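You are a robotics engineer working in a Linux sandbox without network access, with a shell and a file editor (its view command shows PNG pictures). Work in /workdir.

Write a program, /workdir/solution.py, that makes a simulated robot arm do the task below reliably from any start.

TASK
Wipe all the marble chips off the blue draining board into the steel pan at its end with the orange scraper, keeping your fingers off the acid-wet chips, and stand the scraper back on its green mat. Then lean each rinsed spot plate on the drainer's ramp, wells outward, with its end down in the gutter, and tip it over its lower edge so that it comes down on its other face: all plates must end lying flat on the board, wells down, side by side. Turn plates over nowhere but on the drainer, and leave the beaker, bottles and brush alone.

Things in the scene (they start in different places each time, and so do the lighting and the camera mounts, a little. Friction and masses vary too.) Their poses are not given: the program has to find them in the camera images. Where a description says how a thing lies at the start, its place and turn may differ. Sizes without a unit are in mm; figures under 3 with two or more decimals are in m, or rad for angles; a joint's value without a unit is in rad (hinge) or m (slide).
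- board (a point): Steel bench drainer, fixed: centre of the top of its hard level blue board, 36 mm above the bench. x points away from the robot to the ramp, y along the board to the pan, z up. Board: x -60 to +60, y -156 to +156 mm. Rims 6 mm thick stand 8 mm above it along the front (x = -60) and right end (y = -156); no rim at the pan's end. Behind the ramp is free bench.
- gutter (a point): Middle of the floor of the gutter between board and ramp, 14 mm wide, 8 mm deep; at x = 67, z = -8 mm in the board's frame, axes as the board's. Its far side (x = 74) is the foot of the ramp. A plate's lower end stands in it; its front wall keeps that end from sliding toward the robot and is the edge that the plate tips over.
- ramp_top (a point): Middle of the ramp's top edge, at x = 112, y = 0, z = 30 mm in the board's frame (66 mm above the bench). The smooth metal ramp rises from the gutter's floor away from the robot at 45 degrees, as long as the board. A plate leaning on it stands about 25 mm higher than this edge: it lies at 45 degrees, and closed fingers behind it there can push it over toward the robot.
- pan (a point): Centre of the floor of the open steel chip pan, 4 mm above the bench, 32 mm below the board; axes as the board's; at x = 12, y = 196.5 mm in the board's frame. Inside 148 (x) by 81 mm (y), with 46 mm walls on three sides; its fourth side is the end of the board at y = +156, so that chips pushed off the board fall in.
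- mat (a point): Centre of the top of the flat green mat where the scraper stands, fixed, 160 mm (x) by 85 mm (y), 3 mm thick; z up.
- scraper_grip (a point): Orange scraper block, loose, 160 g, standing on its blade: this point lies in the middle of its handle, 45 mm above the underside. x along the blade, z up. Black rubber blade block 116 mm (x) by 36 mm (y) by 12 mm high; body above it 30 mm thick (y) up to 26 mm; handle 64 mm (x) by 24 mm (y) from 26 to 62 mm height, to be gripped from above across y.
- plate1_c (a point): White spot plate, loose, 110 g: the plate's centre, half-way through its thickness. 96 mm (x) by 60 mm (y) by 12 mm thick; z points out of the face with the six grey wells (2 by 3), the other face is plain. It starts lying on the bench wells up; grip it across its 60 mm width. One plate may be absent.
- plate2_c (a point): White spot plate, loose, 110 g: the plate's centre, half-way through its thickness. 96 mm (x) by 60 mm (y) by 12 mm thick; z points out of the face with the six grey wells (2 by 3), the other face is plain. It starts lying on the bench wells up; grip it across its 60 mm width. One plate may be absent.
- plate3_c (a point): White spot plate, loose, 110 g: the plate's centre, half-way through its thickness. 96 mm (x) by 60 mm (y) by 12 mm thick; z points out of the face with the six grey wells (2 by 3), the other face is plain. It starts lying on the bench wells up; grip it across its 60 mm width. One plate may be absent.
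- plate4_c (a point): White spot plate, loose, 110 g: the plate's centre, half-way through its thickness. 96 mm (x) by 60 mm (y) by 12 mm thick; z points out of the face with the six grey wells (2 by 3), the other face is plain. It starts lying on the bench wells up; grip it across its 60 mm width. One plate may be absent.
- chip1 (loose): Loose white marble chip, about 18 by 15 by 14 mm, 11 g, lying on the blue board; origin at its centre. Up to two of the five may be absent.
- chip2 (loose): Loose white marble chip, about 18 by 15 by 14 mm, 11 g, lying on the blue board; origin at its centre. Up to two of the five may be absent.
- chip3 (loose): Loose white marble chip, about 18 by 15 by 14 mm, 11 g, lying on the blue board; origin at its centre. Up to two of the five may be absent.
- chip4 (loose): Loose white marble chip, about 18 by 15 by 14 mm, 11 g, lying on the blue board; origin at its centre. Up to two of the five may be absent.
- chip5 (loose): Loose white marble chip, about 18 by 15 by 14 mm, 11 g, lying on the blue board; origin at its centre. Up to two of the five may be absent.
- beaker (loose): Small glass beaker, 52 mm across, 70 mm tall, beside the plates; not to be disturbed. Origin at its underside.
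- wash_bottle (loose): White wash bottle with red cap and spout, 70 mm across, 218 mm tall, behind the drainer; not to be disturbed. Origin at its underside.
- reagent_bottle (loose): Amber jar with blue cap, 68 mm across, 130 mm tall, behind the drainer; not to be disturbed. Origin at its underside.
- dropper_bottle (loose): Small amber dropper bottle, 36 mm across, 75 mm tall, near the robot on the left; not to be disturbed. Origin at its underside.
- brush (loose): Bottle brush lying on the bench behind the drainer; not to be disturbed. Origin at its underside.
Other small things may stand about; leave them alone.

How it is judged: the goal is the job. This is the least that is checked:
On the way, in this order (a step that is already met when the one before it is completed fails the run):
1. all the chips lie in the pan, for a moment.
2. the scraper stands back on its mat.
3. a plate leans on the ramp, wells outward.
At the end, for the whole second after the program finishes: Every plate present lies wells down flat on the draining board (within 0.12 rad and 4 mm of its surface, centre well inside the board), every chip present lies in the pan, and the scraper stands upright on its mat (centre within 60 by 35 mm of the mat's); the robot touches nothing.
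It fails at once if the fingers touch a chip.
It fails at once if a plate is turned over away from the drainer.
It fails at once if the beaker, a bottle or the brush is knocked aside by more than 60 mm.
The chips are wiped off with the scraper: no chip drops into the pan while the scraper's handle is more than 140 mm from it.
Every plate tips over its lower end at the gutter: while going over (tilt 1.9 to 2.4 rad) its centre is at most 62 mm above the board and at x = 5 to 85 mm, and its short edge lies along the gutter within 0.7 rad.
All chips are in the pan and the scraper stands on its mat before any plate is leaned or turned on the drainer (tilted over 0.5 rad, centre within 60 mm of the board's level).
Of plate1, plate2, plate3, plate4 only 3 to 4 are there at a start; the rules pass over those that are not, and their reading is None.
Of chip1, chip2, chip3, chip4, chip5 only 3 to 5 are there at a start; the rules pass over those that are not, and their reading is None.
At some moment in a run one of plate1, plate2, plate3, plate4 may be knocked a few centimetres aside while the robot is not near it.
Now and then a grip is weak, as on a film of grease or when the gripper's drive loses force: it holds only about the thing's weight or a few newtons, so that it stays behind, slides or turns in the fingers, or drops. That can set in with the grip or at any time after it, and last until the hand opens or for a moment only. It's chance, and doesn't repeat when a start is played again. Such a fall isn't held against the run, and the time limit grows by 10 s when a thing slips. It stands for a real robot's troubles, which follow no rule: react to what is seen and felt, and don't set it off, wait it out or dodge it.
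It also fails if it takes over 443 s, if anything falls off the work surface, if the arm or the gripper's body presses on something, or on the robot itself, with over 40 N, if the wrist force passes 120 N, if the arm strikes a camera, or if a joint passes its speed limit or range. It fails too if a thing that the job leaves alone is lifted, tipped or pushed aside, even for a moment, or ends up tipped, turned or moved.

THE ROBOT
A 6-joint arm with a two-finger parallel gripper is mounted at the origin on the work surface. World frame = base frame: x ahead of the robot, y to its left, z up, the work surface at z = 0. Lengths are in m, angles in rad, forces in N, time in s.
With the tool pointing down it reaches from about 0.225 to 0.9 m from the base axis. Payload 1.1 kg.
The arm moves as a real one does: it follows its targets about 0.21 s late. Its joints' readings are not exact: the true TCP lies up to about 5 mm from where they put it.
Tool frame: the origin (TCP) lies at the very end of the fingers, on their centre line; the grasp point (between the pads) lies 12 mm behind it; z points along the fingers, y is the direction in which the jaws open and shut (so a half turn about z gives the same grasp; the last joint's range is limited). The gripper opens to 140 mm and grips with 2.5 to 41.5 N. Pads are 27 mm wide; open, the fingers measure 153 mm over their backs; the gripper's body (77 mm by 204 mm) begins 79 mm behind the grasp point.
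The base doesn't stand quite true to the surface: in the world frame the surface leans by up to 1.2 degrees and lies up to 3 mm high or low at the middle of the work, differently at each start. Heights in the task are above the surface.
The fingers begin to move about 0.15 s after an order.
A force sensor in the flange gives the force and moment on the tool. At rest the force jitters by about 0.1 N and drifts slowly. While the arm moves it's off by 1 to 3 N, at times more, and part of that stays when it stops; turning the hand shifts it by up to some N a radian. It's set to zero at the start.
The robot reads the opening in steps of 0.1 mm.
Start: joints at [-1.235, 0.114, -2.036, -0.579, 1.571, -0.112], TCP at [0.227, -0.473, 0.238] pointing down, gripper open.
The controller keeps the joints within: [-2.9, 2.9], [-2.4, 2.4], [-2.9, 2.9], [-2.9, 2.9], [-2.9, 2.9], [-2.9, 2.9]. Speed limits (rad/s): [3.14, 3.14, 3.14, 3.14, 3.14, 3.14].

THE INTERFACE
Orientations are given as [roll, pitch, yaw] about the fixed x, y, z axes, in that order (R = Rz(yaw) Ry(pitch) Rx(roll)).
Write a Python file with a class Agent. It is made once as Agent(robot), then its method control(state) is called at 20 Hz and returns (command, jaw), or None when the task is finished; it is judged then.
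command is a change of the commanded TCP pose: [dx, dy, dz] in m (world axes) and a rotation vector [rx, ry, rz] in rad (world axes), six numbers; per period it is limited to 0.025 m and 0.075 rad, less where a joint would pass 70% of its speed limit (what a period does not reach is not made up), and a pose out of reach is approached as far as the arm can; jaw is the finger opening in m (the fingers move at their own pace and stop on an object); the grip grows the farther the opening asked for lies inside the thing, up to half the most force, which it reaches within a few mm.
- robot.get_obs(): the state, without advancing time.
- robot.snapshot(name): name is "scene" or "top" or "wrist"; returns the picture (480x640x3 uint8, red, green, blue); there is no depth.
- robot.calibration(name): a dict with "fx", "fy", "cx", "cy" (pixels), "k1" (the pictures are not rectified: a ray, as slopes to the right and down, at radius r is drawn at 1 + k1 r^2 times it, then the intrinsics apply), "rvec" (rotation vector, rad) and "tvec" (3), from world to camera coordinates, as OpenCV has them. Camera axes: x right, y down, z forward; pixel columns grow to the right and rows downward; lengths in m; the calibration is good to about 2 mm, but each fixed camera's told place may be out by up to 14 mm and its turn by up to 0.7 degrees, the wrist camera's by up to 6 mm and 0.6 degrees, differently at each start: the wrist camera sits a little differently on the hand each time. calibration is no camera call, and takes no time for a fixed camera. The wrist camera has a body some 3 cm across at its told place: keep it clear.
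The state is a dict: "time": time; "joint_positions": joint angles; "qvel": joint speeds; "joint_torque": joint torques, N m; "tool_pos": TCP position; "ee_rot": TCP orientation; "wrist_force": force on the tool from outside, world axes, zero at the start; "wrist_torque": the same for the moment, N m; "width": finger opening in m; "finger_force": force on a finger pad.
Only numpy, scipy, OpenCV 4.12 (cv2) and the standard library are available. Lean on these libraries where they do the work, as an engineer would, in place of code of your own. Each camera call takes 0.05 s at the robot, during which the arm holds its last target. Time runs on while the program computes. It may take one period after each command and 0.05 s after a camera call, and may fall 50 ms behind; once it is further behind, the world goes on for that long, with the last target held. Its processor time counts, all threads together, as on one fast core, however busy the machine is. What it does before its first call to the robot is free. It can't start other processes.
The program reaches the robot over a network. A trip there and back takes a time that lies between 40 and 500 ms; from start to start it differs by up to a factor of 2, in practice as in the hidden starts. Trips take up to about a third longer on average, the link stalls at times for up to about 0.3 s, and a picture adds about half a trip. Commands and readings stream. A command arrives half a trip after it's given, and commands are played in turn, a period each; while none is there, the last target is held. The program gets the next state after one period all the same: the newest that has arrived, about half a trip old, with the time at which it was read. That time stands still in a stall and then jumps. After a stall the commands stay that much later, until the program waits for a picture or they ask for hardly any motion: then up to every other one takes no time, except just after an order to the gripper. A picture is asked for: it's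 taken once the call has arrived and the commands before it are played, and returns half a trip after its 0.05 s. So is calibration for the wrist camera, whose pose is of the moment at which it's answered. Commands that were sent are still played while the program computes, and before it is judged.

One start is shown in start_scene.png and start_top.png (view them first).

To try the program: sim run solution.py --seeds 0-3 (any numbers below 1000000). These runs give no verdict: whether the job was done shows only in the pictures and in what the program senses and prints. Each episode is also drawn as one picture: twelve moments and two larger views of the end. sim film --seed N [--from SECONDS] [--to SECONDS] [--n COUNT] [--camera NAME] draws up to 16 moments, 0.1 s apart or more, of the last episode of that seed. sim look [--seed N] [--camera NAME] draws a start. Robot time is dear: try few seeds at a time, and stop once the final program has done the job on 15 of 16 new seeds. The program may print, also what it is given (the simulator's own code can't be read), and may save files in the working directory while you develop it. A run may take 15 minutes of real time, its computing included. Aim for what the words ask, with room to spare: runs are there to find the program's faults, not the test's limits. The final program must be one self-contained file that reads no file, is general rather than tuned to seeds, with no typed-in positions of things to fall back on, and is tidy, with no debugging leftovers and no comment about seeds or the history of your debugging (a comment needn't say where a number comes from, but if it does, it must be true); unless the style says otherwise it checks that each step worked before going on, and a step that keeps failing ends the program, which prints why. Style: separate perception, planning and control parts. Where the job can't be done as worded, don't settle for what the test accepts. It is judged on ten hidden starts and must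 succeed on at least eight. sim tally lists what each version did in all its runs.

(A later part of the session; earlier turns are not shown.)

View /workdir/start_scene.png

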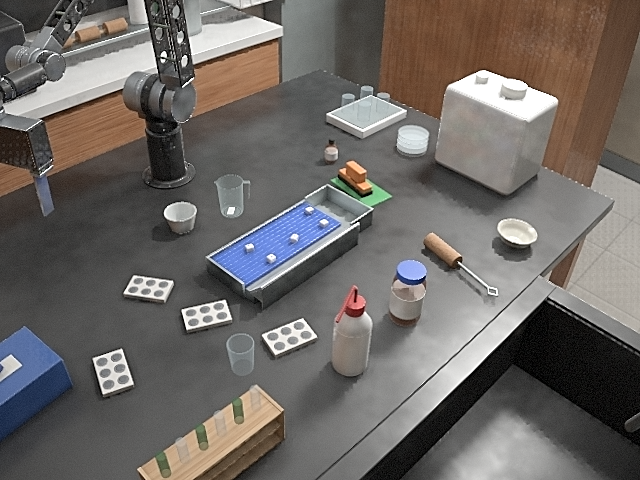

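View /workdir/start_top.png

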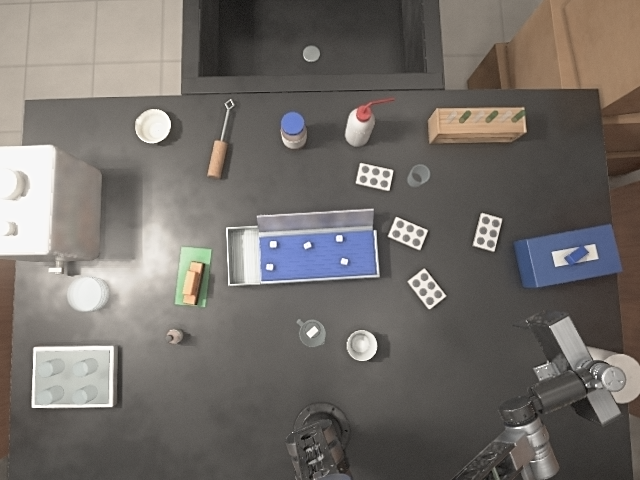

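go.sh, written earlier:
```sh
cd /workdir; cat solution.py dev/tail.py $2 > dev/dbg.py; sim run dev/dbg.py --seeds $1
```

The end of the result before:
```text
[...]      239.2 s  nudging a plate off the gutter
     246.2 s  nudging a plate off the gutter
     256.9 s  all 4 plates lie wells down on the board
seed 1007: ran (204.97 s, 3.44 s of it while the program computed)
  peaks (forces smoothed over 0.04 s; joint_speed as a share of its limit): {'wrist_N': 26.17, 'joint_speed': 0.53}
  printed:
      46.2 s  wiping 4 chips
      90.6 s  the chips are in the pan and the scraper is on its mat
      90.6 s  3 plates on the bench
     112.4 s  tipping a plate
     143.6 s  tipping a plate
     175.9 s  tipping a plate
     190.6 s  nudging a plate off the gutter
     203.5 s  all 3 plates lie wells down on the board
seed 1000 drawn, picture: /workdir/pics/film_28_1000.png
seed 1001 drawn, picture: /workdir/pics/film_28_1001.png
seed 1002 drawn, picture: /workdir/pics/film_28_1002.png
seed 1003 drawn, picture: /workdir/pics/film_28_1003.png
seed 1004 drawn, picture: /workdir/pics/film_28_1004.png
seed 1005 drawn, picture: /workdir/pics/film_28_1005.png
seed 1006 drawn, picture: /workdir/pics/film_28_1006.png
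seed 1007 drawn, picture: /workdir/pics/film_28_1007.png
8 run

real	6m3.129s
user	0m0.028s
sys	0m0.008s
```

```bash
cd /workdir; ls; ls pics | tail -20; wc solution.py; sim tally | tail -20
```

```bash
cd /workdir; sed -n 1,520p solution.py
```

```text
dev
pics
solution.py
start_scene.png
start_top.png
look_70.png
look_71.png
look_72.png
look_73.png
look_74.png
look_75.png
look_76.png
look_77.png
look_78.png
look_79.png
look_8.png
look_80.png
look_81.png
look_82.png
look_83.png
look_84.png
look_85.png
look_86.png
look_9.png
part_0_21.png
 1641  9705 80057 solution.py
versions 1-3: 4 runs
version 4, dev/dbg.py: 3 runs, on seeds 13,27,33; peak wrist force 38 N, highest fall 18 mm, largest shift of a thing to be left alone 0 mm
version 5, dev/dbg.py: 4 runs, on seeds 13,27,31,33; peak wrist force 41 N, highest fall 20 mm, largest shift of a thing to be left alone 0 mm
version 6, dev/dbg1.py: 1 runs, on seeds 14; peak wrist force 37 N, highest fall 4 mm, largest shift of a thing to be left alone 0 mm
version 7, dev/dbg2.py: 1 runs, on seeds 21; peak wrist force 2 N, highest fall 16 mm, largest shift of a thing to be left alone 0 mm
version 8, dev/dbg3.py: 1 runs, on seeds 10; peak wrist force 2 N, highest fall 74 mm, largest shift of a thing to be left alone 0 mm
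version 9, dev/dbg2.py: 1 runs, on seeds 21; peak wrist force 2 N, highest fall 27 mm, largest shift of a thing to be left alone 0 mm
version 10, dev/dbg.py: 1 runs, on seeds 10; peak wrist force 25 N, highest fall 14 mm, largest shift of a thing to be left alone 0 mm
version 11, dev/dbg1.py: 1 runs, on seeds 14; peak wrist force 19 N, highest fall 45 mm, largest shift of a thing to be left alone 0 mm
version 12, dev/dbg.py: 1 runs, on seeds 35; peak wrist force 25 N, highest fall 17 mm, largest shift of a thing to be left alone 0 mm
version 13, dev/dbg1.py: 1 runs, on seeds 17; peak wrist force 19 N, highest fall 18 mm, largest shift of a thing to be left alone 0 mm
version 14, dev/dbg2.py: 1 runs, on seeds 21; peak wrist force 23 N, highest fall 26 mm, largest shift of a thing to be left alone 0 mm
version 15, solution.py as it stands: 8 runs, on seeds 1000-1007; peak wrist force 116 N, highest fall 20 mm, largest shift of a thing to be left alone 203 mm
```

```text
"""Wipe the chips off the draining board, then turn the spot plates over onto it.

The file has four parts: geometry, perception (pictures to poses), planning
(poses to collision-free hand poses) and control (arm motions and the job's
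sequence).  Poses are 4x4 matrices; lengths are in metres.
"""
import contextlib
import itertools
from collections import namedtuple

import cv2
import numpy as np
from scipy.ndimage import uniform_filter1d
from scipy.optimize import least_squares
from scipy.spatial.transform import Rotation

cv2.setNumThreads(1)

# =============================================================================
# Geometry
# =============================================================================

MM = 1e-3
inv = np.linalg.inv
norm = np.linalg.norm


class Failure(Exception):
    """A step keeps failing, so the job cannot go on."""


def rigid(position, rotation):
    pose = np.eye(4)
    pose[:3, :3], pose[:3, 3] = rotation.as_matrix(), position
    return pose


def frame(x=0.0, y=0.0, z=0.0, roll=0.0, pitch=0.0, yaw=0.0):
    return rigid((x, y, z), Rotation.from_euler("xyz", (roll, pitch, yaw)))


def apply(pose, points):
    return np.asarray(points) @ pose[:3, :3].T + pose[:3, 3]


def moved(pose, offset):
    """The pose shifted by an offset in world axes."""
    out = pose.copy()
    out[:3, 3] += offset
    return out


def raised(pose, height):
    return moved(pose, (0, 0, height))


def short_of(goal, start, distance):
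    """The goal pose drawn back by a distance toward where a motion starts."""
    back = start[:3, 3] - goal[:3, 3]
    return moved(goal, back * min(distance / norm(back), 1))


def heading(pose):
    return np.arctan2(pose[1, 0], pose[0, 0])


def wrap(angle, period=2 * np.pi):
    return (angle + period / 2) % period - period / 2


def apart(a, b):
    """Distance and angle between two poses."""
    cosine = (np.trace(a[:3, :3].T @ b[:3, :3]) - 1) / 2
    return norm(a[:3, 3] - b[:3, 3]), np.arccos(np.clip(cosine, -1, 1))


def box(x, y, z):
    """A box as [low corner, high corner], from three ranges in mm."""
    return np.array([x, y, z], float).T * MM


def corners(extent):
    return np.array(list(itertools.product(*extent.T)))


def grid(extent, step):
    axes = [np.linspace(lo, hi, int(np.ceil((hi - lo) / step)) + 1) for lo, hi in extent.T]
    return np.stack(np.meshgrid(*axes), -1).reshape(-1, 3)


DOWN = frame(roll=np.pi)        # the hand pointing down, camera on its +x side
HALF_TURN = frame(yaw=np.pi)

# Drainer, in the board's frame.
BOARD_HEIGHT = 36 * MM
BOARD_X, BOARD_Y = 60 * MM, 156 * MM
RIM_HEIGHT = 8 * MM
RAMP_FOOT = np.array([74, 0, -8]) * MM
RAMP_SLOPE = np.pi / 4

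# Plate, about its centre.
PLATE_LENGTH, PLATE_WIDTH, PLATE_THICKNESS = 96 * MM, 60 * MM, 12 * MM
PLATE = box((-48, 48), (-30, 30), (-6, 6))
WELL_RADIUS = 11 * MM
WELLS = np.array([(x, y, 6) for y in (-14.5, 14.5) for x in (-30, 0, 30)]) * MM

# Scraper, about the middle of its underside.
BLADE = box((-58, 58), (-18, 18), (0, 12))
SCRAPER_ORANGE = [box((-56, 56), (-15, 15), (12, 26)), box((-31.5, 31.5), (-11.5, 11.5), (26, 61.5))]
HANDLE_LENGTH, HANDLE_WIDTH, HANDLE_OPENING = 64 * MM, 24 * MM, 54 * MM
SCRAPER_GRASP = frame(z=33 * MM) @ DOWN
MAT_HEIGHT = 3 * MM
CHIP_RADIUS = 12 * MM

JAW_MAX = 140 * MM


def finger_boxes(opening):
    """The two tapering fingers in the tool frame."""
    half = opening / 2 / MM
    return [box((-x, x), sorted((side * half, side * (half + thickness))), z)
            for side in (-1, 1)
            for x, thickness, z in ((13.5, 7.5, (-20, 0)), (13.5, 11, (-55, -20)), (18, 16, (-91, -55)))]


HAND_BODY = box((-38.5, 38.5), (-102, 102), (-185, -91))


# =============================================================================
# Perception
# =============================================================================

class View:
    """A picture with its camera; wrist views also carry the hand's pose."""

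    def __init__(self, image, lens, pose, hand=None, opening=None):
        self.image, self.lens, self.pose = image, lens, pose
        self.hand, self.opening = hand, opening
        self.focal = np.array([lens["fx"], lens["fy"]])
        self.centre = np.array([lens["cx"], lens["cy"]])
        self.red, self.green, self.blue = cv2.split(image.astype(np.float32))

    def project(self, points, pose=None):
        local = apply(inv(self.pose if pose is None else pose), points)
        slope = local[..., :2] / np.maximum(local[..., 2:], 0.01)
        radius2 = np.minimum((slope ** 2).sum(-1, keepdims=True), 1.5)
        return slope * (1 + self.lens["k1"] * radius2) * self.focal + self.centre

    def slopes(self, pixels):
        drawn = (np.asarray(pixels, float) - self.centre) / self.focal
        slope = drawn
        for _ in range(5):
            slope = drawn / (1 + self.lens["k1"] * (slope ** 2).sum(-1, keepdims=True))
        return slope

    def on_plane(self, pixels, base, height):
        """Where pixels meet the plane z = height of a frame, in that frame."""
        camera = inv(base) @ self.pose
        slope = self.slopes(np.atleast_2d(pixels))
        rays = np.c_[slope, np.ones(len(slope))] @ camera[:3, :3].T
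        return camera[:3, 3] + rays * (height - camera[2, 3]) / rays[:, 2:]

    def rectify(self, channel, base, xs, ys, height):
        """A channel resampled on a plane of a frame; rows follow ys, columns xs."""
        x, y = np.meshgrid(xs, ys)
        pixels = self.project(apply(base, np.stack([x, y, np.full_like(x, height)], -1)))
        return cv2.remap(channel, pixels.astype(np.float32), None, cv2.INTER_LINEAR)

    def clear_of_hand(self):
        """Mask of the pixels that the hand does not hide."""
        mask = np.ones(self.image.shape[:2], np.uint8)
        if self.hand is not None:
            for part in finger_boxes(self.opening):
                outline = self.project(apply(self.hand, corners(part))).astype(np.int32)
                cv2.fillConvexPoly(mask, cv2.convexHull(outline), 0)
            mask[430:] = 0
            mask = cv2.erode(mask, np.ones((9, 9), np.uint8))
        return mask


def told_pose(calibration):
    return inv(rigid(calibration["tvec"], Rotation.from_rotvec(calibration["rvec"])))


def blobs(mask, min_area):
    """Outlines of the patches of a mask, largest first."""
    outlines = cv2.findContours(mask.astype(np.uint8), cv2.RETR_EXTERNAL, cv2.CHAIN_APPROX_NONE)[0]
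    outlines = [o[:, 0] for o in outlines if cv2.contourArea(o) >= min_area]
    return sorted(outlines, key=cv2.contourArea, reverse=True)


def match_pattern(plane, xs, ys, pattern, reach, angles, method, floor, spacing):
    """Places where a turned pattern(x, y) fits a rectified picture: (score, x, y, angle)."""
    step = xs[1] - xs[0]
    half = int(reach / step)
    x, y = np.meshgrid(*[np.arange(-half, half + 1) * step] * 2)
    padded = cv2.copyMakeBorder(plane, half, half, half, half, cv2.BORDER_REPLICATE)
    scores = []
    for angle in angles:
        c, s = np.cos(angle), np.sin(angle)
        template = pattern(c * x + s * y, c * y - s * x).astype(np.float32)
        scores.append(cv2.matchTemplate(padded, template, method))
    turn, score = np.argmax(scores, 0), np.max(scores, 0)
    found = []
    while score.max() > floor and len(found) < 8:
        row, col = np.unravel_index(score.argmax(), score.shape)
        found.append((score[row, col], xs[col], ys[row], angles[turn[row, col]]))
        cv2.circle(score, (int(col), int(row)), int(spacing / step), -1, -1)
    return found


def patch_pattern(half_x, half_y, border):
    """Pattern whose correlation is the mean over a rectangle less that of its border."""
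    def pattern(x, y):
        outside = np.maximum(abs(x) - half_x, abs(y) - half_y)
        inner, ring = outside <= 0, (outside > 0) & (outside < border)
        return inner / inner.sum() - ring / ring.sum()
    return pattern


def bench_axes(step):
    """Sampling grid over the part of the bench that the arm can reach."""
    return np.arange(0.1, 0.95, step), np.arange(-0.7, 0.7, step)


def fit_outline(sightings, boxes, guess, sigma, base=None):
    """Fit a body made of boxes to (view, outline pixels) pairs: its pose and the mean error in pixels.

    sigma tells how far the guess may be out in x, y, z, roll, pitch and yaw.
    base is a box of another colour under the body, which hides some of it when seen from below.
    """
    vertices, sigma = [corners(b) for b in boxes], np.array(sigma)

    def outside(view, pixels, points):
        drawn = view.project(points)
        hull = drawn[cv2.convexHull(drawn.astype(np.float32), returnPoints=False)[:, 0]]
        edge = np.roll(hull, -1, 0) - hull
        normal = edge[:, ::-1] * (1, -1) / norm(edge, axis=1, keepdims=True)
        return (pixels @ normal.T - (hull * normal).sum(1)).max(1)

    def errors(change):
        pose = guess @ frame(*change * sigma)
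        each = []
        for view, pixels in sightings:
            error = np.min([outside(view, pixels, apply(pose, points)) for points in vertices], 0)
            if base is not None and (inv(pose) @ view.pose)[2, 3] < base[1, 2]:
                error = np.maximum(error, -outside(view, pixels, apply(pose, corners(base))))
            each.append(error)
        return np.concatenate(each)

    fit = least_squares(lambda c: np.r_[errors(c), c], np.zeros(6), loss="soft_l1", max_nfev=25)
    return guess @ frame(*fit.x * sigma), np.mean(abs(errors(fit.x)))


# ---- the board, and the cameras' true poses ---------------------------------

def board_edges():
    """Points on the board's edges, their outward normals, and whether each is on top of a rim."""
    edges = [((60, -145, 0), (60, 145, 0), (1, 0, 0), 20),
             ((-60, -145, 8), (-60, 145, 8), (-1, 0, 0), 36),
             ((-50, 156, 0), (50, 156, 0), (0, 1, 0), 16),
             ((-50, -156, 8), (50, -156, 8), (0, -1, 0), 16)]
    points = np.vstack([np.linspace(a, b, n) for a, b, _, n in edges]) * MM
    normals = np.vstack([np.tile(out, (n, 1)) for _, _, out, n in edges]).astype(float)
    return points, normals, points[:, 2] > 0


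EDGE_POINTS, EDGE_NORMALS, EDGE_ON_RIM = board_edges()
EDGE_WEIGHTS = np.where(EDGE_NORMALS[:, 0] > 0, 0.4, 1.0)       # glints and shade blur the gutter's edge
EdgeTrace = namedtuple("EdgeTrace", "points pixels normals weights")


def find_board(view, near=None):
    """Rough pose of the board: anywhere on the bench, or close to a given pose."""
    if near is None:
        base, (xs, ys), angles = frame(z=BOARD_HEIGHT), bench_axes(5 * MM), np.arange(-0.6, 0.61, 0.03)
    else:
        base, angles = near, np.arange(-0.12, 0.121, 0.015)
        xs, ys = np.arange(-0.13, 0.13, 2 * MM), np.arange(-0.23, 0.23, 2 * MM)
    blueness = np.clip((view.blue - view.red) / (view.blue + 20) - 0.08, 0, 0.3) / 0.3
    found = match_pattern(view.rectify(blueness, base, xs, ys, 0), xs, ys,
                          patch_pattern(BOARD_X, BOARD_Y, 8 * MM), 0.185, angles, cv2.TM_CCORR, 0.25, 0.2)
    if not found:
        raise Failure("the blue board is not to be seen")
    _, x, y, angle = found[0]
    return base @ frame(x, y, yaw=angle)


def trace_edges(view, board, reach):
    """Find the board's edges in a picture, within reach pixels of where they should be."""
    pixels = view.project(apply(board, EDGE_POINTS))
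    along = view.project(apply(board, EDGE_POINTS + MM * np.cross((0, 0, 1), EDGE_NORMALS))) - pixels
    normals = along[:, ::-1] * (-1, 1) / norm(along, axis=1, keepdims=True)
    steps = np.arange(-reach, reach + 0.1, 0.5)
    rays = (pixels[:, None] + normals[:, None] * steps[:, None]).astype(np.float32)
    bright, grey = (cv2.remap(cv2.GaussianBlur(channel, (0, 0), 1.0), rays, None, cv2.INTER_LINEAR)
                    for channel in (2 * view.red - view.blue, 300 * view.red / (view.blue + 10)))
    profile = np.where(EDGE_ON_RIM[:, None], bright, grey)
    rise = profile[:, 2:] - profile[:, :-2]
    peak = rise[:, 1:-1].argmax(1) + 1
    a, b, c = (rise[np.arange(len(rise)), peak + k] for k in (-1, 0, 1))
    offset = steps[peak + 1] + np.clip(0.25 * (a - c) / np.minimum(a - 2 * b + c, -1e-6), -0.5, 0.5)
    good = (b > 12) & cv2.remap(view.clear_of_hand(), rays, None, cv2.INTER_NEAREST).all(1)
    return EdgeTrace(EDGE_POINTS[good], (pixels + normals * offset[:, None])[good], normals[good], EDGE_WEIGHTS[good])


def edge_errors(view, camera, board, trace):
    return ((view.project(apply(board, trace.points), camera) - trace.pixels) * trace.normals).sum(1) * trace.weights


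def lock_on_board(view, guess):
    """The board's pose as one picture shows it, and the edges that were found."""
    board = find_board(view, guess)
    sigma = np.array([0.01, 0.01, 0.01, 0.03, 0.03, 0.03])
    for reach in (6, 3.5) if view.hand is not None else (3, 2):
        trace = trace_edges(view, board, reach)
        if len(trace.points) < 40:
            raise Failure("too little of the board's edge is to be seen")
        fit = least_squares(lambda c: np.r_[edge_errors(view, view.pose, board @ frame(*c * sigma), trace), c],
                            np.zeros(6), loss="soft_l1")
        board = board @ frame(*fit.x * sigma)
    return board, trace


def calibrate_wrist(views, mount, guess):
    """Solve for the wrist camera's true mount and the board's pose from several views."""
    boards, traces = [], {}
    for view in views:
        with contextlib.suppress(Failure):
            board, traces[view] = lock_on_board(view, guess)
            boards.append((*board[:3, 3], 0, 0, heading(board)))
    if len(boards) < 4:
        raise Failure("the wrist camera does not see the board well enough")
    start = frame(*np.median(boards, 0))
    sigma = np.array([4 * MM] * 3 + [0.007] * 3 + [0.02] * 3 + [0.02] * 3)

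    def unpack(change):
        change = change * sigma
        return mount @ frame(*change[:6]), start @ frame(*change[6:])

    def errors(change):
        camera, board = unpack(change)
        return np.concatenate([edge_errors(view, view.hand @ camera, board, trace) for view, trace in traces.items()])

    def solve(change, loss):
        return least_squares(lambda c: np.r_[errors(c), c], change, loss=loss).x

    change = solve(solve(np.zeros(12), "soft_l1"), "cauchy")
    camera, board = unpack(change)
    for view in views:      # trace again from the joint solution, in case glare misled a single view
        view.pose = view.hand @ camera
        traces[view] = trace_edges(view, board, 4)
    change = solve(change, "cauchy")
    if np.median(abs(errors(change))) > 0.8:
        raise Failure("the views of the board do not agree")
    return unpack(change)


def bench_frame(board):
    """The bench's surface, with its origin and heading those of the robot's base."""
    surface = board @ frame(z=-BOARD_HEIGHT)
    base = inv(surface)
    return surface @ frame(base[0, 3], base[1, 3], yaw=heading(base))


def register_fixed(view, board):
    """A fixed camera's pose, corrected so that it sees the board where it is."""
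    _, trace = lock_on_board(view, board)
    sigma = np.array([8 * MM] * 3 + [0.007] * 3)
    fit = least_squares(
        lambda c: np.r_[edge_errors(view, view.pose @ frame(*c * sigma), board, trace), c], np.zeros(6))
    return view.pose @ frame(*fit.x * sigma)


# ---- chips and scraper ------------------------------------------------------

def pale_mask(view):
    """Pixels that are light and not blue."""
    return ((view.red > 0.78 * view.blue) & (view.red > 90)).astype(np.uint8)


def glare_on_board(view, board):
    """Share of the board's area that does not look blue."""
    pale = view.rectify(pale_mask(view), board, np.arange(-50, 51, 2) * MM, np.arange(-146, 147, 2) * MM, 0)
    return cv2.morphologyEx(pale, cv2.MORPH_OPEN, np.ones((3, 3), np.uint8)).mean()


def find_chips(view, board):
    """Centres (board frame) of the chips on the board or in the gutter."""
    chips = []
    ys, level = np.arange(-152, 156) * MM, 4 * MM
    for xs, surround in ((np.arange(-57, 58) * MM, (41, 41)), (np.arange(61, 75) * MM, (41, 1))):
        plane = cv2.GaussianBlur(view.rectify(view.red, board, xs, ys, level), (0, 0), 0.8)
        mask = cv2.morphologyEx(plane, cv2.MORPH_TOPHAT, np.ones(surround, np.uint8)) > 40
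        mask = mask & view.rectify(view.clear_of_hand() & pale_mask(view), board, xs, ys, level)
        mask = cv2.morphologyEx(mask, cv2.MORPH_OPEN, np.ones((6, 6), np.uint8))
        contrast = cv2.morphologyEx(plane, cv2.MORPH_GRADIENT, np.ones((5, min(surround[1], 5)), np.uint8))
        for outline in blobs(mask, 50):
            if np.percentile(contrast[outline[:, 1], outline[:, 0]], 60) < 45:     # glare has no sharp edge
                continue
            cells = np.argwhere(cv2.drawContours(np.zeros_like(mask), [outline], 0, 1, -1))
            pixel = view.project(apply(board, (xs[cells[:, 1]].mean(), ys[cells[:, 0]].mean(), level)))
            chips.append(view.on_plane(pixel, board, 7 * MM)[0])
    return chips


def agreed_chips(sightings):
    """The chips that at least two of several lists have."""
    chips = []
    for first, second in itertools.combinations(sightings, 2):
        for a, b in itertools.product(first, second):
            if norm(a - b) < 9 * MM and all(norm(a - chip) > CHIP_RADIUS for chip in chips):
                chips.append((a + b) / 2)
    return chips


def find_mat(views, bench):
    """Rough place of the green mat, from the first fixed camera that shows most of it."""
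    found = []
    for view in views:
        green = (view.green - np.maximum(view.red, view.blue) > 15).astype(np.uint8)
        for outline in blobs(cv2.morphologyEx(green, cv2.MORPH_CLOSE, np.ones((15, 15), np.uint8)), 200)[:1]:
            centre, size, _ = cv2.minAreaRect(view.on_plane(outline, bench, MAT_HEIGHT)[:, :2].astype(np.float32))
            found.append((min(max(size), 0.14), -len(found), centre))
    if not found:
        raise Failure("the green mat is not to be seen")
    return bench @ frame(*max(found)[2], MAT_HEIGHT)


def orange_outline(view, near):
    """The scraper-sized orange patch nearest a point: its whole outline and the trustworthy part of it."""
    orange = (view.red - view.blue > 0.13 * view.red + 14) & (view.red > view.green + 4)
    glare = (view.red > 190) & (view.red > np.maximum(view.green, view.blue) - 6) & ~orange
    glare = cv2.morphologyEx(glare.astype(np.uint8), cv2.MORPH_OPEN, np.ones((2, 2), np.uint8))
    seen = view.clear_of_hand()
    trusted = cv2.erode(seen & (1 - glare), np.ones((5, 5), np.uint8), borderValue=0)
    mask = cv2.morphologyEx(orange.astype(np.uint8), cv2.MORPH_CLOSE, np.ones((5, 5), np.uint8))
    mask = cv2.morphologyEx(mask & seen, cv2.MORPH_OPEN, np.ones((3, 3), np.uint8))
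    expected = view.project(near)
    outline = min(blobs(mask, 900), key=lambda o: norm(o.mean(0) - expected), default=None)
    if outline is None or norm(outline.mean(0) - expected) > 260:
        return None
    return outline, outline[trusted[outline[:, 1], outline[:, 0]] > 0][::3].astype(float)


def scraper_middle(view, near):
    """Rough place of the scraper's orange part, taken to be at the height of the point near."""
    patch = orange_outline(view, near)
    return None if patch is None else view.on_plane(patch[0], frame(), near[2]).mean(0)


def find_scraper(views, near, bench):
    """Pose of the scraper close to a point, standing or fallen, from views in different directions; or None."""
    patches = [(view, patch) for view in views if (patch := orange_outline(view, near)) is not None]
    sightings = [(view, trusted) for view, (_, trusted) in patches if len(trusted) > 20]
    if len(sightings) < 2:
        return None
    middles = [outline.mean(0) for _, (outline, _) in patches]
    middle = least_squares(lambda p: np.concatenate([view.project(p) - m for (view, _), m in zip(patches, middles)]),
                           near).x
    place = apply(inv(bench), middle)
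    view, (outline, _) = patches[0]
    _, size, angle = cv2.minAreaRect(view.on_plane(outline, bench, place[2])[:, :2].astype(np.float32))
    yaw = wrap(np.radians(angle) + (size[0] < size[1]) * np.pi / 2, np.pi)

    def fit(roll, tilt):
        guess = bench @ frame(*place, roll=roll, yaw=yaw) @ frame(z=-0.03)
        return fit_outline(sightings, SCRAPER_ORANGE, guess, (0.02, 0.02, 0.02, tilt, tilt, 0.2), BLADE)

    level, level_error = fit(0, 0)
    if level_error < 0.9:
        return level
    pose, error = min((fit(roll, 0.2) for roll in (0, 1.7, -1.7, 0.8, -0.8)), key=lambda f: f[1])
    if level_error < 1.8 and (level_error < 1.4 * error or apart(pose, level)[1] < 0.1):
        return level
    return pose if error < 1.3 else None


# ---- plates -----------------------------------------------------------------

def find_wells(view):
    """Dark ellipses on a light ground: their centres and long radii in pixels."""
    grey = cv2.GaussianBlur(view.green, (0, 0), 1.0)
    shade = grey / (cv2.morphologyEx(grey, cv2.MORPH_CLOSE, np.ones((75, 75), np.uint8)) + 1)
    masks = [shade < level for level in (0.6, 0.66, 0.72, 0.78, 0.84, 0.9, 0.94, 0.97)] + [grey < level for level in range(90, 250, 20)]
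    groups = []
    for mask in masks:
        outlines, tree = cv2.findContours(mask.astype(np.uint8), cv2.RETR_CCOMP, cv2.CHAIN_APPROX_NONE)
        for outline, links in zip(outlines, tree[0] if outlines else ()):
            if links[3] >= 0 or not 30 < len(outline) < 260:
                continue
            centre, (a, b), _ = cv2.fitEllipse(outline)
            if not (a > 0.35 * b and abs(cv2.contourArea(outline) / (np.pi * a * b / 4) - 1) < 0.025
                    and cv2.isContourConvex(cv2.approxPolyDP(outline, 1.5, True))):
                continue
            group = next((g for g in groups if np.hypot(*np.subtract(g[0][:2], centre)) < b / 4), None)
            if group is None:
                groups.append(group := [])
            group.append((*centre, b / 2))
    # A well shows as two nested ellipses; the outer one is the truer, but glare may leave only the inner.
    brims = [[e for e in group if e[2] > 0.85 * max(other[2] for other in group)] for group in groups]
    return np.array([np.median(brim, 0) for brim in brims]).reshape(-1, 3)


def plate_from_wells(view, model, wells, up):
    """Pose of a plate from its wells, taken as parallel to the frame up if they allow it; or None."""
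    pixels = wells[:, :2]
    _, turns, shifts, _ = cv2.solvePnPGeneric(model * (1, 1, 0), view.slopes(pixels), np.eye(3), None,
                                              flags=cv2.SOLVEPNP_IPPE)
    starts = [view.pose @ rigid(shift.ravel(), Rotation.from_rotvec(turn.ravel())) @ frame(z=-model[0, 2])
              for turn, shift in zip(turns, shifts) if np.isfinite(turn).all()]

    def refine(start, free):
        def errors(change):
            return (view.project(apply(start @ frame(**dict(zip(free, change))), model)) - pixels).ravel()
        fit = least_squares(errors, np.zeros(len(free)), method="lm", max_nfev=60)
        return start @ frame(**dict(zip(free, fit.x))), np.sqrt(np.mean(fit.fun ** 2))

    if not starts:
        return None
```

```bash
cd /workdir; sed -n 520,1060p solution.py
```

```bash
cd /workdir; sed -n 1060,1641p solution.py
```

```bash
cd /workdir; ls -t pics | head -12; ls -t /tmp/bash_jobs.*/ | head; grep -l "1004" /tmp/bash_jobs.*/*/stdout | head; cat dev/go.sh dev/tail.py
```

View /workdir/pics/film_28_1004.png

```text
        return None
    pose, error = min((refine(s, ("x", "y", "z", "roll", "pitch", "yaw")) for s in starts), key=lambda f: f[1])
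    radius = WELL_RADIUS * view.focal[0] / (inv(view.pose) @ pose)[2, 3]
    if error > max(0.6, 0.035 * radius) or not 0.55 < np.median(wells[:, 2]) / radius < 1.25:
        return None
    local = inv(up) @ pose
    level, level_error = refine(up @ frame(*local[:3, 3], yaw=heading(local)), ("x", "y", "z", "yaw"))
    return level if level_error < max(error + 0.2, 0.7) else pose


def find_plates(view, up):
    """Poses of the plates that show five or six wells in a wrist view."""
    wells = find_wells(view)
    centres, guesses = wells[:, :2], []
    lattice = np.array([(i, j) for j in (0, 1) for i in (-1, 0, 1)])
    for first, radius in enumerate(wells[:, 2]):
        distance = norm(centres - centres[first], axis=1)
        neighbours = np.flatnonzero((distance > radius) & (distance < 5 * radius))
        for pair, cells in itertools.product(itertools.permutations(neighbours, 2), (lattice, lattice + (1, 0))):
            along, across = centres[list(pair)] - centres[first]
            if along[0] * across[1] >= along[1] * across[0]:
                continue
            miss = norm((centres[first] + cells @ (along, across))[:, None] - centres, axis=2)
            shown = miss.min(1) < radius
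            if len(set(miss.argmin(1)[shown])) == shown.sum() >= 5:
                guesses.append((-shown.sum(), norm(along) + norm(across), shown, miss.argmin(1)[shown]))
    plates, used = [], set()
    for _, _, shown, members in sorted(guesses, key=lambda g: g[:2]):
        pose = None if used & set(members) else plate_from_wells(view, WELLS[shown], wells[members], up)
        if pose is not None:
            plates.append(pose)
            used.update(members)
    return plates


def spot_plates(view, bench):
    """Rough poses of the plates lying wells up on the bench, from a fixed camera."""
    def pattern(x, y):
        face = (abs(x) < PLATE_LENGTH / 2 - 2 * MM) & (abs(y) < PLATE_WIDTH / 2 - 2 * MM)
        wells = np.min([np.hypot(x - wx, y - wy) for wx, wy, _ in WELLS], 0) < WELL_RADIUS
        light = face & ~wells
        return light / light.sum() - wells / wells.sum()

    xs, ys = bench_axes(2.5 * MM)
    plane = view.rectify(view.green, bench, xs, ys, PLATE_THICKNESS)
    plates = []
    for _, x, y, angle in match_pattern(plane, xs, ys, pattern, 0.058, np.arange(0, np.pi, np.pi / 24),
                                        cv2.TM_CCORR, 12, 0.06):
        pose = bench @ frame(x, y, PLATE_THICKNESS / 2, yaw=angle)
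        px, py = np.arange(-45, 46, 2) * MM, np.arange(-27, 28, 2) * MM
        face = view.rectify(view.green, pose, px, py, PLATE_THICKNESS / 2)
        if np.corrcoef(face.ravel(), pattern(*np.meshgrid(px, py)).ravel())[0, 1] > 0.5:
            plates.append(pose)
    return plates


def find_turned_plates(view, board):
    """Poses (z out of the plain face) of the plates lying wells down on the board."""
    pale = pale_mask(view)
    xs, ys = np.arange(-84, 85, 2) * MM, np.arange(-200, 201, 2) * MM
    plane = view.rectify(pale.astype(np.float32), board, xs, ys, PLATE_THICKNESS)
    plane[:, abs(xs) > BOARD_X - 3 * MM] = 0.4          # steel is pale too, so it tells nothing
    plane[abs(ys) > BOARD_Y - 2 * MM] = 0.4

    def pattern(x, y):
        outside = np.maximum(abs(x) - PLATE_LENGTH / 2, abs(y) - PLATE_WIDTH / 2)
        inner, ring = outside <= 0, (outside > 0) & (outside < 6 * MM)
        return inner / inner.sum() - 0.3 * ring / ring.sum()

    outlines = cv2.findContours(cv2.morphologyEx(1 - pale, cv2.MORPH_OPEN, np.ones((2, 2), np.uint8)),
                                cv2.RETR_LIST, cv2.CHAIN_APPROX_NONE)[0]
    pixels = np.vstack(outlines)[:, 0]
    pixels = pixels[view.clear_of_hand()[pixels[:, 1], pixels[:, 0]] > 0].astype(float)
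    spots = view.on_plane(pixels, board, PLATE_THICKNESS)
    inside = (abs(spots[:, 0]) < BOARD_X - 6 * MM) & (abs(spots[:, 1]) < BOARD_Y - 4 * MM)
    plates = []
    for _, x, y, angle in match_pattern(plane, xs, ys, pattern, 0.066, np.arange(-0.6, 0.61, 0.06),
                                        cv2.TM_CCORR, 0.66, 0.052):
        guess = frame(x, y, PLATE_THICKNESS / 2, yaw=angle)
        outside = (abs(apply(inv(guess), spots)[:, :2]) - PLATE[1, :2]).max(1)
        mine = pixels[inside & (abs(outside) < 7 * MM)]
        if len(mine) > 60 and all(abs((inv(board) @ other)[1, 3] - y) > 0.04 for other in plates):
            plates.append(fit_outline([(view, mine[::2])], [PLATE], board @ guess, (0.008, 0.005, 0, 0, 0, 0.1))[0])
    return plates


# ---- tall things that the hand must miss ------------------------------------

CAP_HEIGHT, SPOUT_HEIGHT, JAR_HEIGHT = 0.178, 0.205, 0.128
BEAKER_RADIUS, BEAKER_HEIGHT = 0.026, 0.07


def find_wash_bottle(view, bench, near=None):
    """The wash bottle's axis and the tip of its spout (bench frame), or None."""
    other = np.maximum(view.green, view.blue)
    red = (view.red - other > 0.2 * view.red + 12) & (view.green - view.blue < 0.2 * (view.red - view.blue))
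    red = cv2.morphologyEx(red.astype(np.uint8), cv2.MORPH_CLOSE, np.ones((5, 5), np.uint8))
    for outline in blobs(red & view.clear_of_hand(), 25):
        patch = cv2.drawContours(np.zeros_like(red), [outline], 0, 1, -1)
        thickest = cv2.minMaxLoc(cv2.distanceTransform(patch, cv2.DIST_L2, 5))[3]
        axis = view.on_plane(thickest, bench, CAP_HEIGHT)[0, :2]
        if norm(axis) < 1.0 if near is None else norm(axis - near) < 0.06:
            spout = view.on_plane(np.argwhere(red)[:, ::-1], bench, SPOUT_HEIGHT)[:, :2]
            reach = norm(spout - axis, axis=1)
            return axis, spout[np.argmax(reach * (reach < 0.1))]
    return None


def find_jar(view, bench):
    """The reagent jar's axis (bench frame), from its blue cap; or None."""
    def pattern(x, y):
        radius = np.hypot(x, y)
        cap, ring = radius < 26 * MM, (radius > 31 * MM) & (radius < 42 * MM)
        return cap / cap.sum() - ring / ring.sum()

    xs, ys = bench_axes(2 * MM)
    blueness = np.clip(view.blue - view.red - 10, 0, 50) / 50
    found = match_pattern(view.rectify(blueness, bench, xs, ys, JAR_HEIGHT), xs, ys, pattern, 0.044, [0.0],
                          cv2.TM_CCORR, 0.5, 0.1)
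    return np.array(found[0][1:3]) if found else None


def find_brims(view, bench):
    """Axes (bench frame) of the beaker and of anything like it: glass shows little but a round brim."""
    step = 2 * MM
    xs, ys = bench_axes(step)
    plane = view.rectify(np.log(view.green + 20), bench, xs, ys, BEAKER_HEIGHT)
    slope_y, slope_x = np.gradient(cv2.GaussianBlur(plane, (0, 0), 0.6))
    edges = []
    for angle in np.arange(0, 2 * np.pi, np.pi / 12):
        c, s = np.cos(angle), np.sin(angle)
        radial = np.maximum(abs(c * slope_x + s * slope_y) - abs(c * slope_y - s * slope_x), 0)
        edges.append(np.max([np.roll(radial, (-round(r * s), -round(r * c)), (0, 1))
                             for r in BEAKER_RADIUS / step + np.array([-1.0, 0.0, 1.0])], 0))
    all_round = np.mean(np.minimum(edges, 0.015), 0) / 0.015 > 0.93
    centres = cv2.connectedComponentsWithStats(cv2.dilate(all_round.astype(np.uint8), np.ones((5, 5))))[3][1:]
    # A beaker's foot can show as a second circle, nearer the spot under the camera.
    below = (inv(bench) @ view.pose)[:2, 3]
    brims = []
    for centre in sorted(centres * step + (xs[0], ys[0]), key=lambda c: -norm(c - below)):
        if all(norm(centre - other) > 1.5 * BEAKER_RADIUS for other in brims):
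            brims.append(centre)
    return brims


def find_clutter(view, bench, board):
    """Points (world) on walls round the bulky wooden and blue things."""
    wood = (view.red - view.blue > 0.1 * view.red + 10) & (view.red > 90)
    blue = view.blue - view.red > 0.25 * view.blue + 8
    points = [np.zeros((0, 3))]
    for mask, height in ((wood, 0.14), (blue, 0.09)):
        for outline in blobs(cv2.morphologyEx(mask.astype(np.uint8), cv2.MORPH_OPEN, np.ones((5, 5))), 1800):
            hull = cv2.convexHull(outline)[:, 0]
            middle = apply(bench, view.on_plane(hull.mean(0), bench, 0)[0])
            if norm(middle[:2]) > 1.0 or norm(middle - board[:3, 3]) < 0.15:
                continue
            rim = np.vstack([np.linspace(a, b, int(norm(b - a) / 3) + 2) for a, b in zip(hull, np.roll(hull, 1, 0))])
            footprint = view.on_plane(rim, bench, 0)
            points += [apply(bench, footprint + (0, 0, z)) for z in np.linspace(0.02, height, 7)]
    return np.vstack(points)


# =============================================================================
# Planning
# =============================================================================

CAMERA_BODY = box((55, 99), (-1, 43), (-195, -151))
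WRIST_HOUSING = box((-42, 42), (-42, 42), (-275, -185))
WRIST_LINK = box((-200, 0), (-45, 45), (-45, 45))

TALL_MARGIN = 6 * MM       # allowance for the error in a tall thing's place
ROUGH_MARGIN = 35 * MM     # the same before the cameras are calibrated
TIGHTEST = -TALL_MARGIN / 2     # clearance that is put up with when there is no better
ROOMY = 12 * MM            # clearance beyond which more makes no difference
LOW_CLUTTER = 75 * MM      # glassware, hard to see, is this tall near the plates
ANY_CLUTTER = 105 * MM     # and this tall near the robot
CARRY_HEIGHT = 0.105
NUDGE_OPENING = PLATE_LENGTH + 12 * MM

# Hand poses for moving a thing: above and at the pick; before, near (if the hand tilts first) and at the place.
Transfer = namedtuple("Transfer", "above pick before near place target width opening")


def wrist_link(hand):
    """Pose of the arm's link behind the wrist; None if the joints cannot reach with a margin."""
    shoulder, upper, fore, link, offset, tool = 0.2455, 0.4368, 0.3802, 0.1538, 0.0587, 0.233
    axis = hand[:3, 2]
    wrist = hand[:3, 3] - tool * axis
    if norm(wrist[:2]) < 0.2:
        return None
    base = np.arctan2(wrist[1], wrist[0]) - np.arcsin(offset / norm(wrist[:2]))
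    out, side = np.array([np.cos(base), np.sin(base), 0]), np.array([-np.sin(base), np.cos(base), 0])
    along = np.cross(axis, side)
    along /= norm(along)
    joint = wrist - link * along
    radius, height = joint @ out, joint[2] - shoulder
    if not 0.16 < np.hypot(radius, height) < 0.79:
        return None
    elbow = np.arccos((radius ** 2 + height ** 2 - upper ** 2 - fore ** 2) / (2 * upper * fore))
    lift = np.arctan2(radius, height) - np.arctan2(fore * np.sin(elbow), upper + fore * np.cos(elbow))
    bend = np.arctan2(along @ out, along[2]) - lift - elbow
    twist = np.arctan2(-along @ hand[:3, 1], along @ hand[:3, 0])
    if abs(bend) > 2.6 or abs(twist) > 2.7:
        return None
    return rigid(wrist, Rotation.from_matrix(np.c_[along, side, np.cross(along, side)]))


def coordinates(hand):
    """Position and angles of a hand pose, with the yaw the last joint can take."""
    roll, pitch, yaw = Rotation.from_matrix((hand @ DOWN)[:3, :3]).as_euler("xyz")
    bearing = np.arctan2(hand[1, 3], hand[0, 3]) - 0.12
    return np.r_[hand[:3, 3], roll, pitch, bearing + wrap(yaw - bearing)]


def hand_pose(coords):
    return frame(*coords) @ DOWN


def gap(points, pose, boxes, reach=0.06):
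    """Least signed distance from points to boxes given in a frame; points beyond reach are passed over."""
    local = apply(inv(pose), points)
    bounds = np.vstack(boxes)
    local = local[((local > bounds.min(0) - reach) & (local < bounds.max(0) + reach)).all(1)]
    if not len(local):
        return reach
    boxes = np.array(boxes)[:, None]
    outside = np.maximum(boxes[:, :, 0] - local, local - boxes[:, :, 1])
    return (norm(np.maximum(outside, 0), axis=2) + np.minimum(outside.max(2), 0)).min()


def cylinder(axis, radius, bottom, top):
    angle, z = np.meshgrid(np.linspace(0, 2 * np.pi, 24, endpoint=False), np.linspace(bottom, top, 10))
    return np.c_[axis[0] + radius * np.cos(angle.ravel()), axis[1] + radius * np.sin(angle.ravel()), z.ravel()]


def bottle_points(wash_bottle, jar):
    """Surface points (bench frame) of the wash bottle and the reagent jar."""
    axis, tip = wash_bottle
    points = [cylinder(axis, 35 * MM, 0.01, 0.155), cylinder(axis, 19 * MM, 0.155, 0.188),
              cylinder(jar, 34 * MM, 0.01, 0.13)]
    points += [np.linspace((*axis, z), (*tip, z), 14) for z in (0.19, 0.205, 0.22)]
    return np.vstack(points)


def drainer_points():
    """Surface points of the drainer in the board's frame."""
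    parts = [box((-60, 60), (-156, 156), (0, 0)),
             box((-66, -60), (-162, 156), (8, 8)), box((-66, 60), (-162, -156), (8, 8)),
             box((-66, -66), (-162, 243), (-30, 8)), box((-66, 116), (-162, -162), (-30, 0)),
             box((112, 118), (-162, 162), (30, 30)), box((118, 118), (-162, 162), (-30, 30)),
             box((-66, -62), (156, 241), (14, 14)), box((86, 90), (156, 241), (14, 14)),
             box((-66, 90), (237, 241), (14, 14))]
    ramp = apply(frame(*RAMP_FOOT, pitch=-RAMP_SLOPE), grid(box((0, 53), (-162, 156), (0, 0)), 6 * MM))
    return np.vstack([grid(part, 6 * MM) for part in parts] + [ramp])


class Planner:
    """Chooses hand poses and routes that keep clear of everything known."""

    def __init__(self, board, bench, tall, margin=TALL_MARGIN):
        self.board, self.bench, self.tall, self.margin = board, bench, tall, margin
        self.drainer = apply(board, drainer_points())
        self.avoid()

    def avoid(self, plates=(), chips=()):
        """Take these plates (poses) and chips (places on the board) as obstacles, besides the drainer."""
        around_chip = grid(box((-12, 12), (-12, 12), (-7, 9)), 6 * MM)
        self.low = np.vstack([self.drainer] + [apply(plate, grid(PLATE, 6 * MM)) for plate in plates]
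                             + [apply(self.board, chip + around_chip) for chip in chips])

    def height(self, pose, boxes):
        """Height of the lowest corner of some boxes above the bench."""
        return apply(inv(self.bench) @ pose, np.vstack([corners(b) for b in boxes]))[:, 2].min()

    def clearance(self, hand, opening, load=None, floor=LOW_CLUTTER):
        """Room to the tall things, negative if the pose is not safe; load is a held plate's pose in the hand."""
        link = wrist_link(hand)
        fingers = finger_boxes(opening)
        if (link is None or apply(link, (-0.154, 0, 0))[2] - WRIST_LINK[1, 2] < ANY_CLUTTER
                or self.height(hand, [HAND_BODY, CAMERA_BODY]) < floor
                or gap(self.low, hand, fingers + [HAND_BODY], 2 * MM) < 0.8 * MM):
            return -1.0
        room = min(gap(self.tall, hand, fingers + [HAND_BODY, CAMERA_BODY, WRIST_HOUSING]),
                   gap(self.tall, link, [WRIST_LINK]))
        if load is not None:
            room = min(room, gap(self.tall, hand @ load, [PLATE]))
        return min(room - self.margin, ROOMY)

    def path_clearance(self, poses, opening, load=None, floor=LOW_CLUTTER):
        least = self.clearance(poses[0], opening, load, floor)
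        for a, b in itertools.pairwise(map(coordinates, poses)):
            steps = int(max(norm(b[:3] - a[:3]) / 0.025, norm(b[3:] - a[3:]) / 0.2)) + 2
            for coords in np.linspace(a, b, steps)[1:]:
                if least < -TALL_MARGIN:
                    return least
                least = min(least, self.clearance(hand_pose(coords), opening, load, floor))
        return least

    @staticmethod
    def choose(options, enough=ROOMY):
        """From (clearance, option) pairs in order of preference: the first with enough room, else the roomiest."""
        best = (-np.inf, None)
        for clearance, option in options:
            if clearance >= enough:
                return clearance, option
            if clearance > best[0] + MM:
                best = (clearance, option)
        return best

    def route(self, start, goal, opening, load=None):
        """Poses by which to travel above the low things and round or over the tall ones."""
        def inward(pose):
            return moved(pose, np.r_[-0.1 * pose[:2, 3] / norm(pose[:2, 3]), 0])

        def aloft(pose):
            return raised(pose, max(0.26 - pose[2, 3], 0))

        routes = ([], [inward(start)], [inward(goal)], [inward(start), inward(goal)], [aloft(start), aloft(goal)],
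                  [inward(start), aloft(inward(start)), aloft(goal)], [aloft(start), aloft(inward(goal)), inward(goal)])
        ends = min(self.clearance(start, opening, load), self.clearance(goal, opening, load))
        clearance, via = self.choose(((self.path_clearance([start, *via, goal], opening, load), via) for via in routes),
                                     ends - 2 * MM)
        if clearance < min(ends - 2 * MM, 0):
            raise Failure("there is no clear way for the hand")
        return [*via, goal]

    def viewpoint(self, target, mount, yaw, distance, tilt, roll):
        """A safe hand pose whose camera sees a point above the fingers' tips."""
        sight = np.array([0, -0.13, 1])

        def options():
            for extra, lean in itertools.product((0, 0.04, 0.08, 0.12, 0.18), (tilt, 0)):
                hand = frame(roll=roll, pitch=-lean, yaw=yaw) @ DOWN
                hand = moved(hand, target - apply(hand @ mount, (distance + extra) * sight))
                yield self.clearance(hand, JAW_MAX), hand

        clearance, hand = self.choose(options())
        if clearance < 0:
            raise Failure("there is no safe place to look from")
        return hand

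    # ---- moving plates ----

    def leaning(self, lane):
        """A plate's pose just clear of the ramp and the gutter's floor, +x up the ramp."""
        return (self.board @ frame(RAMP_FOOT[0], lane, RAMP_FOOT[2], pitch=-RAMP_SLOPE)
                @ frame(x=PLATE_LENGTH / 2 + 1.5 * MM, z=PLATE_THICKNESS / 2 + 3.5 * MM))

    def resting(self, lane):
        """Where a leaning plate comes to rest once it has slid against the gutter's front wall."""
        return self.board @ frame(99.3 * MM, lane, 27.4 * MM, pitch=-0.693)

    def lying(self, lane, x=10 * MM):
        return self.board @ frame(x, lane, PLATE_THICKNESS / 2)

    @staticmethod
    def grasp(lean, shift=0.0, turn=0.0):
        """The hand in a plate's frame, leaning to its camera's side, tips 2 mm above the plate's underside."""
        tip = 2 * MM + 13.5 * MM * abs(np.sin(lean)) - PLATE_THICKNESS / 2
        return frame(yaw=turn) @ frame(shift - 10 * MM * np.sin(lean), 0, tip, pitch=lean) @ DOWN

    def pick_options(self, plate, grasp, width):
        """(clearance, (hover pose, grasp pose, opening)) for both ends of a plate."""
        picks = sorted((plate @ grasp, plate @ HALF_TURN @ grasp), key=lambda p: abs(heading(p)))
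        for pick, spare in itertools.product(picks, (20 * MM, 10 * MM)):
            rise = max(CARRY_HEIGHT - apply(inv(self.bench), pick[:3, 3])[2], 0.04)
            for above in (raised(pick, rise), pick @ frame(z=rise / pick[2, 2])):
                yield self.path_clearance([pick, above], width + spare), (above, pick, width + spare)

    def lean_options(self, plate, lane):
        target = self.leaning(lane)
        for shift, lean in itertools.product((0, -14 * MM, 14 * MM), (0.26, 0.36, 0.15, 0.0)):
            grasp = self.grasp(lean, shift)
            place = target @ grasp
            near = place @ frame(z=-0.04)
            before = raised(self.lying(lane, 0.02), CARRY_HEIGHT - BOARD_HEIGHT) @ grasp
            room = self.path_clearance([place, near, before], PLATE_WIDTH + 16 * MM)
            if room > -TALL_MARGIN:
                for clearance, (above, pick, opening) in self.pick_options(plate, grasp, PLATE_WIDTH):
                    yield min(room, clearance), Transfer(above, pick, before, near, place, target, PLATE_WIDTH, opening)

    def lean(self, plate, lane):
        """(clearance, Transfer) that takes a plate to the ramp, gripped across its width."""
        return self.choose(self.lean_options(plate, lane), ROOMY / 2)

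    def put(self, plate, spots):
        """(clearance, Transfer) that lays a plate on one of some spots, with any grip."""
        def options():
            for shift, lean, (turn, width) in itertools.product(
                    (0, -14 * MM, 14 * MM), (0.0, 0.2, 0.34, -0.2, -0.34, 0.6, -0.6),
                    ((0.0, PLATE_WIDTH), (np.pi / 2, PLATE_LENGTH))):
                grasp = self.grasp(lean, shift, turn)
                room, picked = self.choose(self.pick_options(plate, grasp, width))
                for spot in spots if room > TIGHTEST else ():
                    clearance, (before, place, opening) = self.choose(
                        self.pick_options(raised(spot, 1.5 * MM), grasp, width))
                    yield min(room, clearance), Transfer(*picked[:2], before, None, place, place @ inv(grasp),
                                                         width, min(opening, picked[2]))
        return self.choose(options(), ROOMY / 2)

    def staging_spots(self, vacated, lane):
        """Free places to set a plate down for a better grip: where others lay, or its lane on the board."""
        turned = [spot @ frame(yaw=yaw) for spot in vacated for yaw in (0, np.pi / 2)]
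        return [spot for spot in turned + [self.lying(lane, 8 * MM)]
                if gap(self.low, raised(spot, 2 * MM), [PLATE]) > MM and self.lean(spot, lane)[0] > 0]

    def stand_up(self, scraper, home):
        """(clearance, Transfer) that takes a fallen scraper by the ends of its handle and stands it at home."""
        def options():
            side = np.sign(scraper[2, 1])
            fallen = np.arccos(scraper[2, 2])
            # The hand ends up leaning to the side that was up: turn that side to the drainer.
            spot = max(home, home @ HALF_TURN, key=lambda s: side * (inv(s) @ self.board)[1, 3])
            for lean, slant, flip in itertools.product((0.6, 0.8, 0.45, 0.3), (0.15, 0.3), (1, -1)):
                grasp = frame(z=0.043, roll=-side * (fallen - lean)) @ frame(yaw=flip * np.pi / 2) @ DOWN
                target = spot @ frame(z=2 * MM + BLADE[1, 1] * np.sin(slant), roll=side * slant)
                pick, place = scraper @ grasp, target @ grasp
                above, before = raised(pick, 0.11), raised(place, 0.09)
                opening = HANDLE_LENGTH + 20 * MM
                yield (min(self.path_clearance(path, opening, floor=0.045) for path in ([pick, above], [place, before])),
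                       Transfer(above, pick, before, None, place, target, HANDLE_LENGTH, opening))
        return self.choose(options())

    def tip(self, plate):
        """(clearance, hand poses) to tip a leaning plate with the far finger of the open hand.

        With the jaws across the ramp only one thin finger goes behind the plate,
        where the bottles may leave no room for more.  It follows the arc of the plate's upper end.
        """
        ends = apply(inv(self.board) @ plate, [(x, 0, -PLATE_THICKNESS / 2) for x in PLATE[:, 0]])
        foot, top = ends[ends[:, 2].argsort()]
        # Stations of the finger's inner tip: x, z and the share of the hand's lean that is left.
        # It starts deep and rises steeply, so that friction lifts the plate and does not wedge it in the gutter.
        start = top[2] - 18 * MM
        stations = [(top[0] + 4 * MM, top[2] + 0.035, 1), (top[0] + 4 * MM, start, 1)]
        for share in np.linspace(1, 0, 9):
            reach = share * (top[0] - foot[0])
            arc = foot[2] + np.sqrt(max(PLATE_LENGTH ** 2 - reach ** 2, 0))
            stations.append((foot[0] + reach, min(start + 1.7 * (top[0] - foot[0] - reach), arc - 10 * MM), share))
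        stations.append((0.03, 0.072, 0))

        def options():
            for lean, aside, side in itertools.product((0.0, 0.15), (0, 10 * MM, -10 * MM), (-1, 1)):
                poses = [self.board @ frame(x, top[1] + aside, z, pitch=-lean * share)
                         @ frame(x=-JAW_MAX / 2, yaw=side * np.pi / 2) @ DOWN for x, z, share in stations]
                yield min(self.clearance(pose, JAW_MAX) for pose in poses[:2] + poses[3::3]), poses
        return self.choose(options(), ROOMY / 2)

    def nudge(self, plate):
        """(clearance, hand poses) to push a turned plate off the gutter with the far finger."""
        x, y, _ = apply(inv(self.board), plate[:3, 3])
        behind, low, high = x + PLATE_LENGTH / 2 + 2.5 * MM, 8.5 * MM, 0.04

        def options():
            for side in (-1, 1):
                poses = [self.board @ frame(x - NUDGE_OPENING / 2, y, z, yaw=side * np.pi / 2) @ DOWN
                         for x, z in ((behind, high), (behind, low), (BOARD_X, low), (BOARD_X + 5 * MM, high))]
                yield self.path_clearance(poses, NUDGE_OPENING), poses
        return self.choose(options(), ROOMY / 2)

    def lanes(self):
        """Four lanes (places y for a plate) in the order to fill them, each with whether a plate can be tipped in it."""
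        room = {}
        for y in range(-120, 121, 4):
            plate = self.leaning(y * MM)
            room[y] = min(self.tip(self.resting(y * MM))[0], gap(self.tall, plate, [PLATE]) - TALL_MARGIN,
                          max(self.clearance(plate @ self.grasp(lean), PLATE_WIDTH + 16 * MM) for lean in (0.26, 0.15)),
                          ROOMY / 2)
        needed = min(2 * MM, max(room.values()))
        if needed < TIGHTEST:
            raise Failure("the bottles leave no room to tip a plate anywhere on the ramp")

        def merit(ys):
            return (sum(1000 + room[y] / MM * 10 for y in ys if room[y] >= needed)
                    - sum(abs(np.diff(ys) - 76)) - abs(ys[0] + ys[-1]) / 2 - ys[-1] / 100)

        layouts = [np.cumsum([first, *pitches]) for first in room
                   for pitches in itertools.product((72, 76, 80, 88), repeat=3)]
        best = max((ys for ys in layouts if ys[-1] in room), key=merit)
        return [(y * MM, room[y] >= needed) for y in best[::-1]]


# =============================================================================
# Control
# =============================================================================

PERIOD = 0.05
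FAST, BRISK, STEADY, SLOW, CREEP = 0.25, 0.15, 0.1, 0.03, 0.004     # m/s
TURN_RATE = 1.0                                         # rad/s
SQUEEZE = 12 * MM                                       # asked-for opening inside a gripped thing
GRIP_FORCE = 20.5                                       # N, what that squeeze gives

# Views of the board (y aimed at, yaw, tilt, distance): the shifts show the
# camera's turn on the hand, the yaws and tilts its place.
CALIBRATION_VIEWS = ((-0.09, 0.0, 0.1, 0.38), (0.0, -1.45, 0.4, 0.39), (0.0, 0.0, 0.4, 0.35), (0.0, 1.45, 0.4, 0.39),
                     (0.09, 0.0, 0.1, 0.38), (0.0, 0.0, 0.05, 0.3))


class Arm:
    """Motions, as generators that yield one (command, jaw) pair per period."""

    def __init__(self, robot):
        self.robot = robot
        self.state = robot.get_obs()
        self.pose = self.measured()         # as commanded
        self.held_at = self.pose            # where the fingers last felt something
        self.jaw = JAW_MAX
        self.lenses = {name: robot.calibration(name) for name in ("top", "scene", "wrist")}
        self.fixed = {name: told_pose(self.lenses[name]) for name in ("top", "scene")}
        self.mount = inv(self.pose) @ told_pose(self.lenses["wrist"])

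    def update(self, state):
        self.state = state
        if state["finger_force"] > 1:
            self.held_at = self.measured()

    def measured(self):
        return rigid(self.state["tool_pos"], Rotation.from_euler("xyz", self.state["ee_rot"]))

    def width(self):
        return self.state["width"]

    def force(self):
        return np.array(self.state["wrist_force"])

    def picture(self, name="wrist"):
        image = self.robot.snapshot(name)
        if name != "wrist":
            return View(image, self.lenses[name], self.fixed[name])
        self.state = self.robot.get_obs()
        hand = self.measured()
        return View(image, self.lenses[name], hand @ self.mount, hand, self.width())

    def follow(self, legs, stop=None):
        """Pass smoothly through (pose, speed) legs; returns True if stop() cut the motion short."""
        points = np.array([coordinates(pose) for pose in [self.pose] + [pose for pose, _ in legs]])
        steps = np.diff(points, axis=0)
        durations = np.maximum(norm(steps[:, :3], axis=1) / [speed for _, speed in legs],
                               norm(steps[:, 3:], axis=1) / TURN_RATE)
        knots = np.r_[0, np.cumsum(durations + 1e-6)]
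        times = np.arange(-4, knots[-1] / PERIOD + 5) * PERIOD
```

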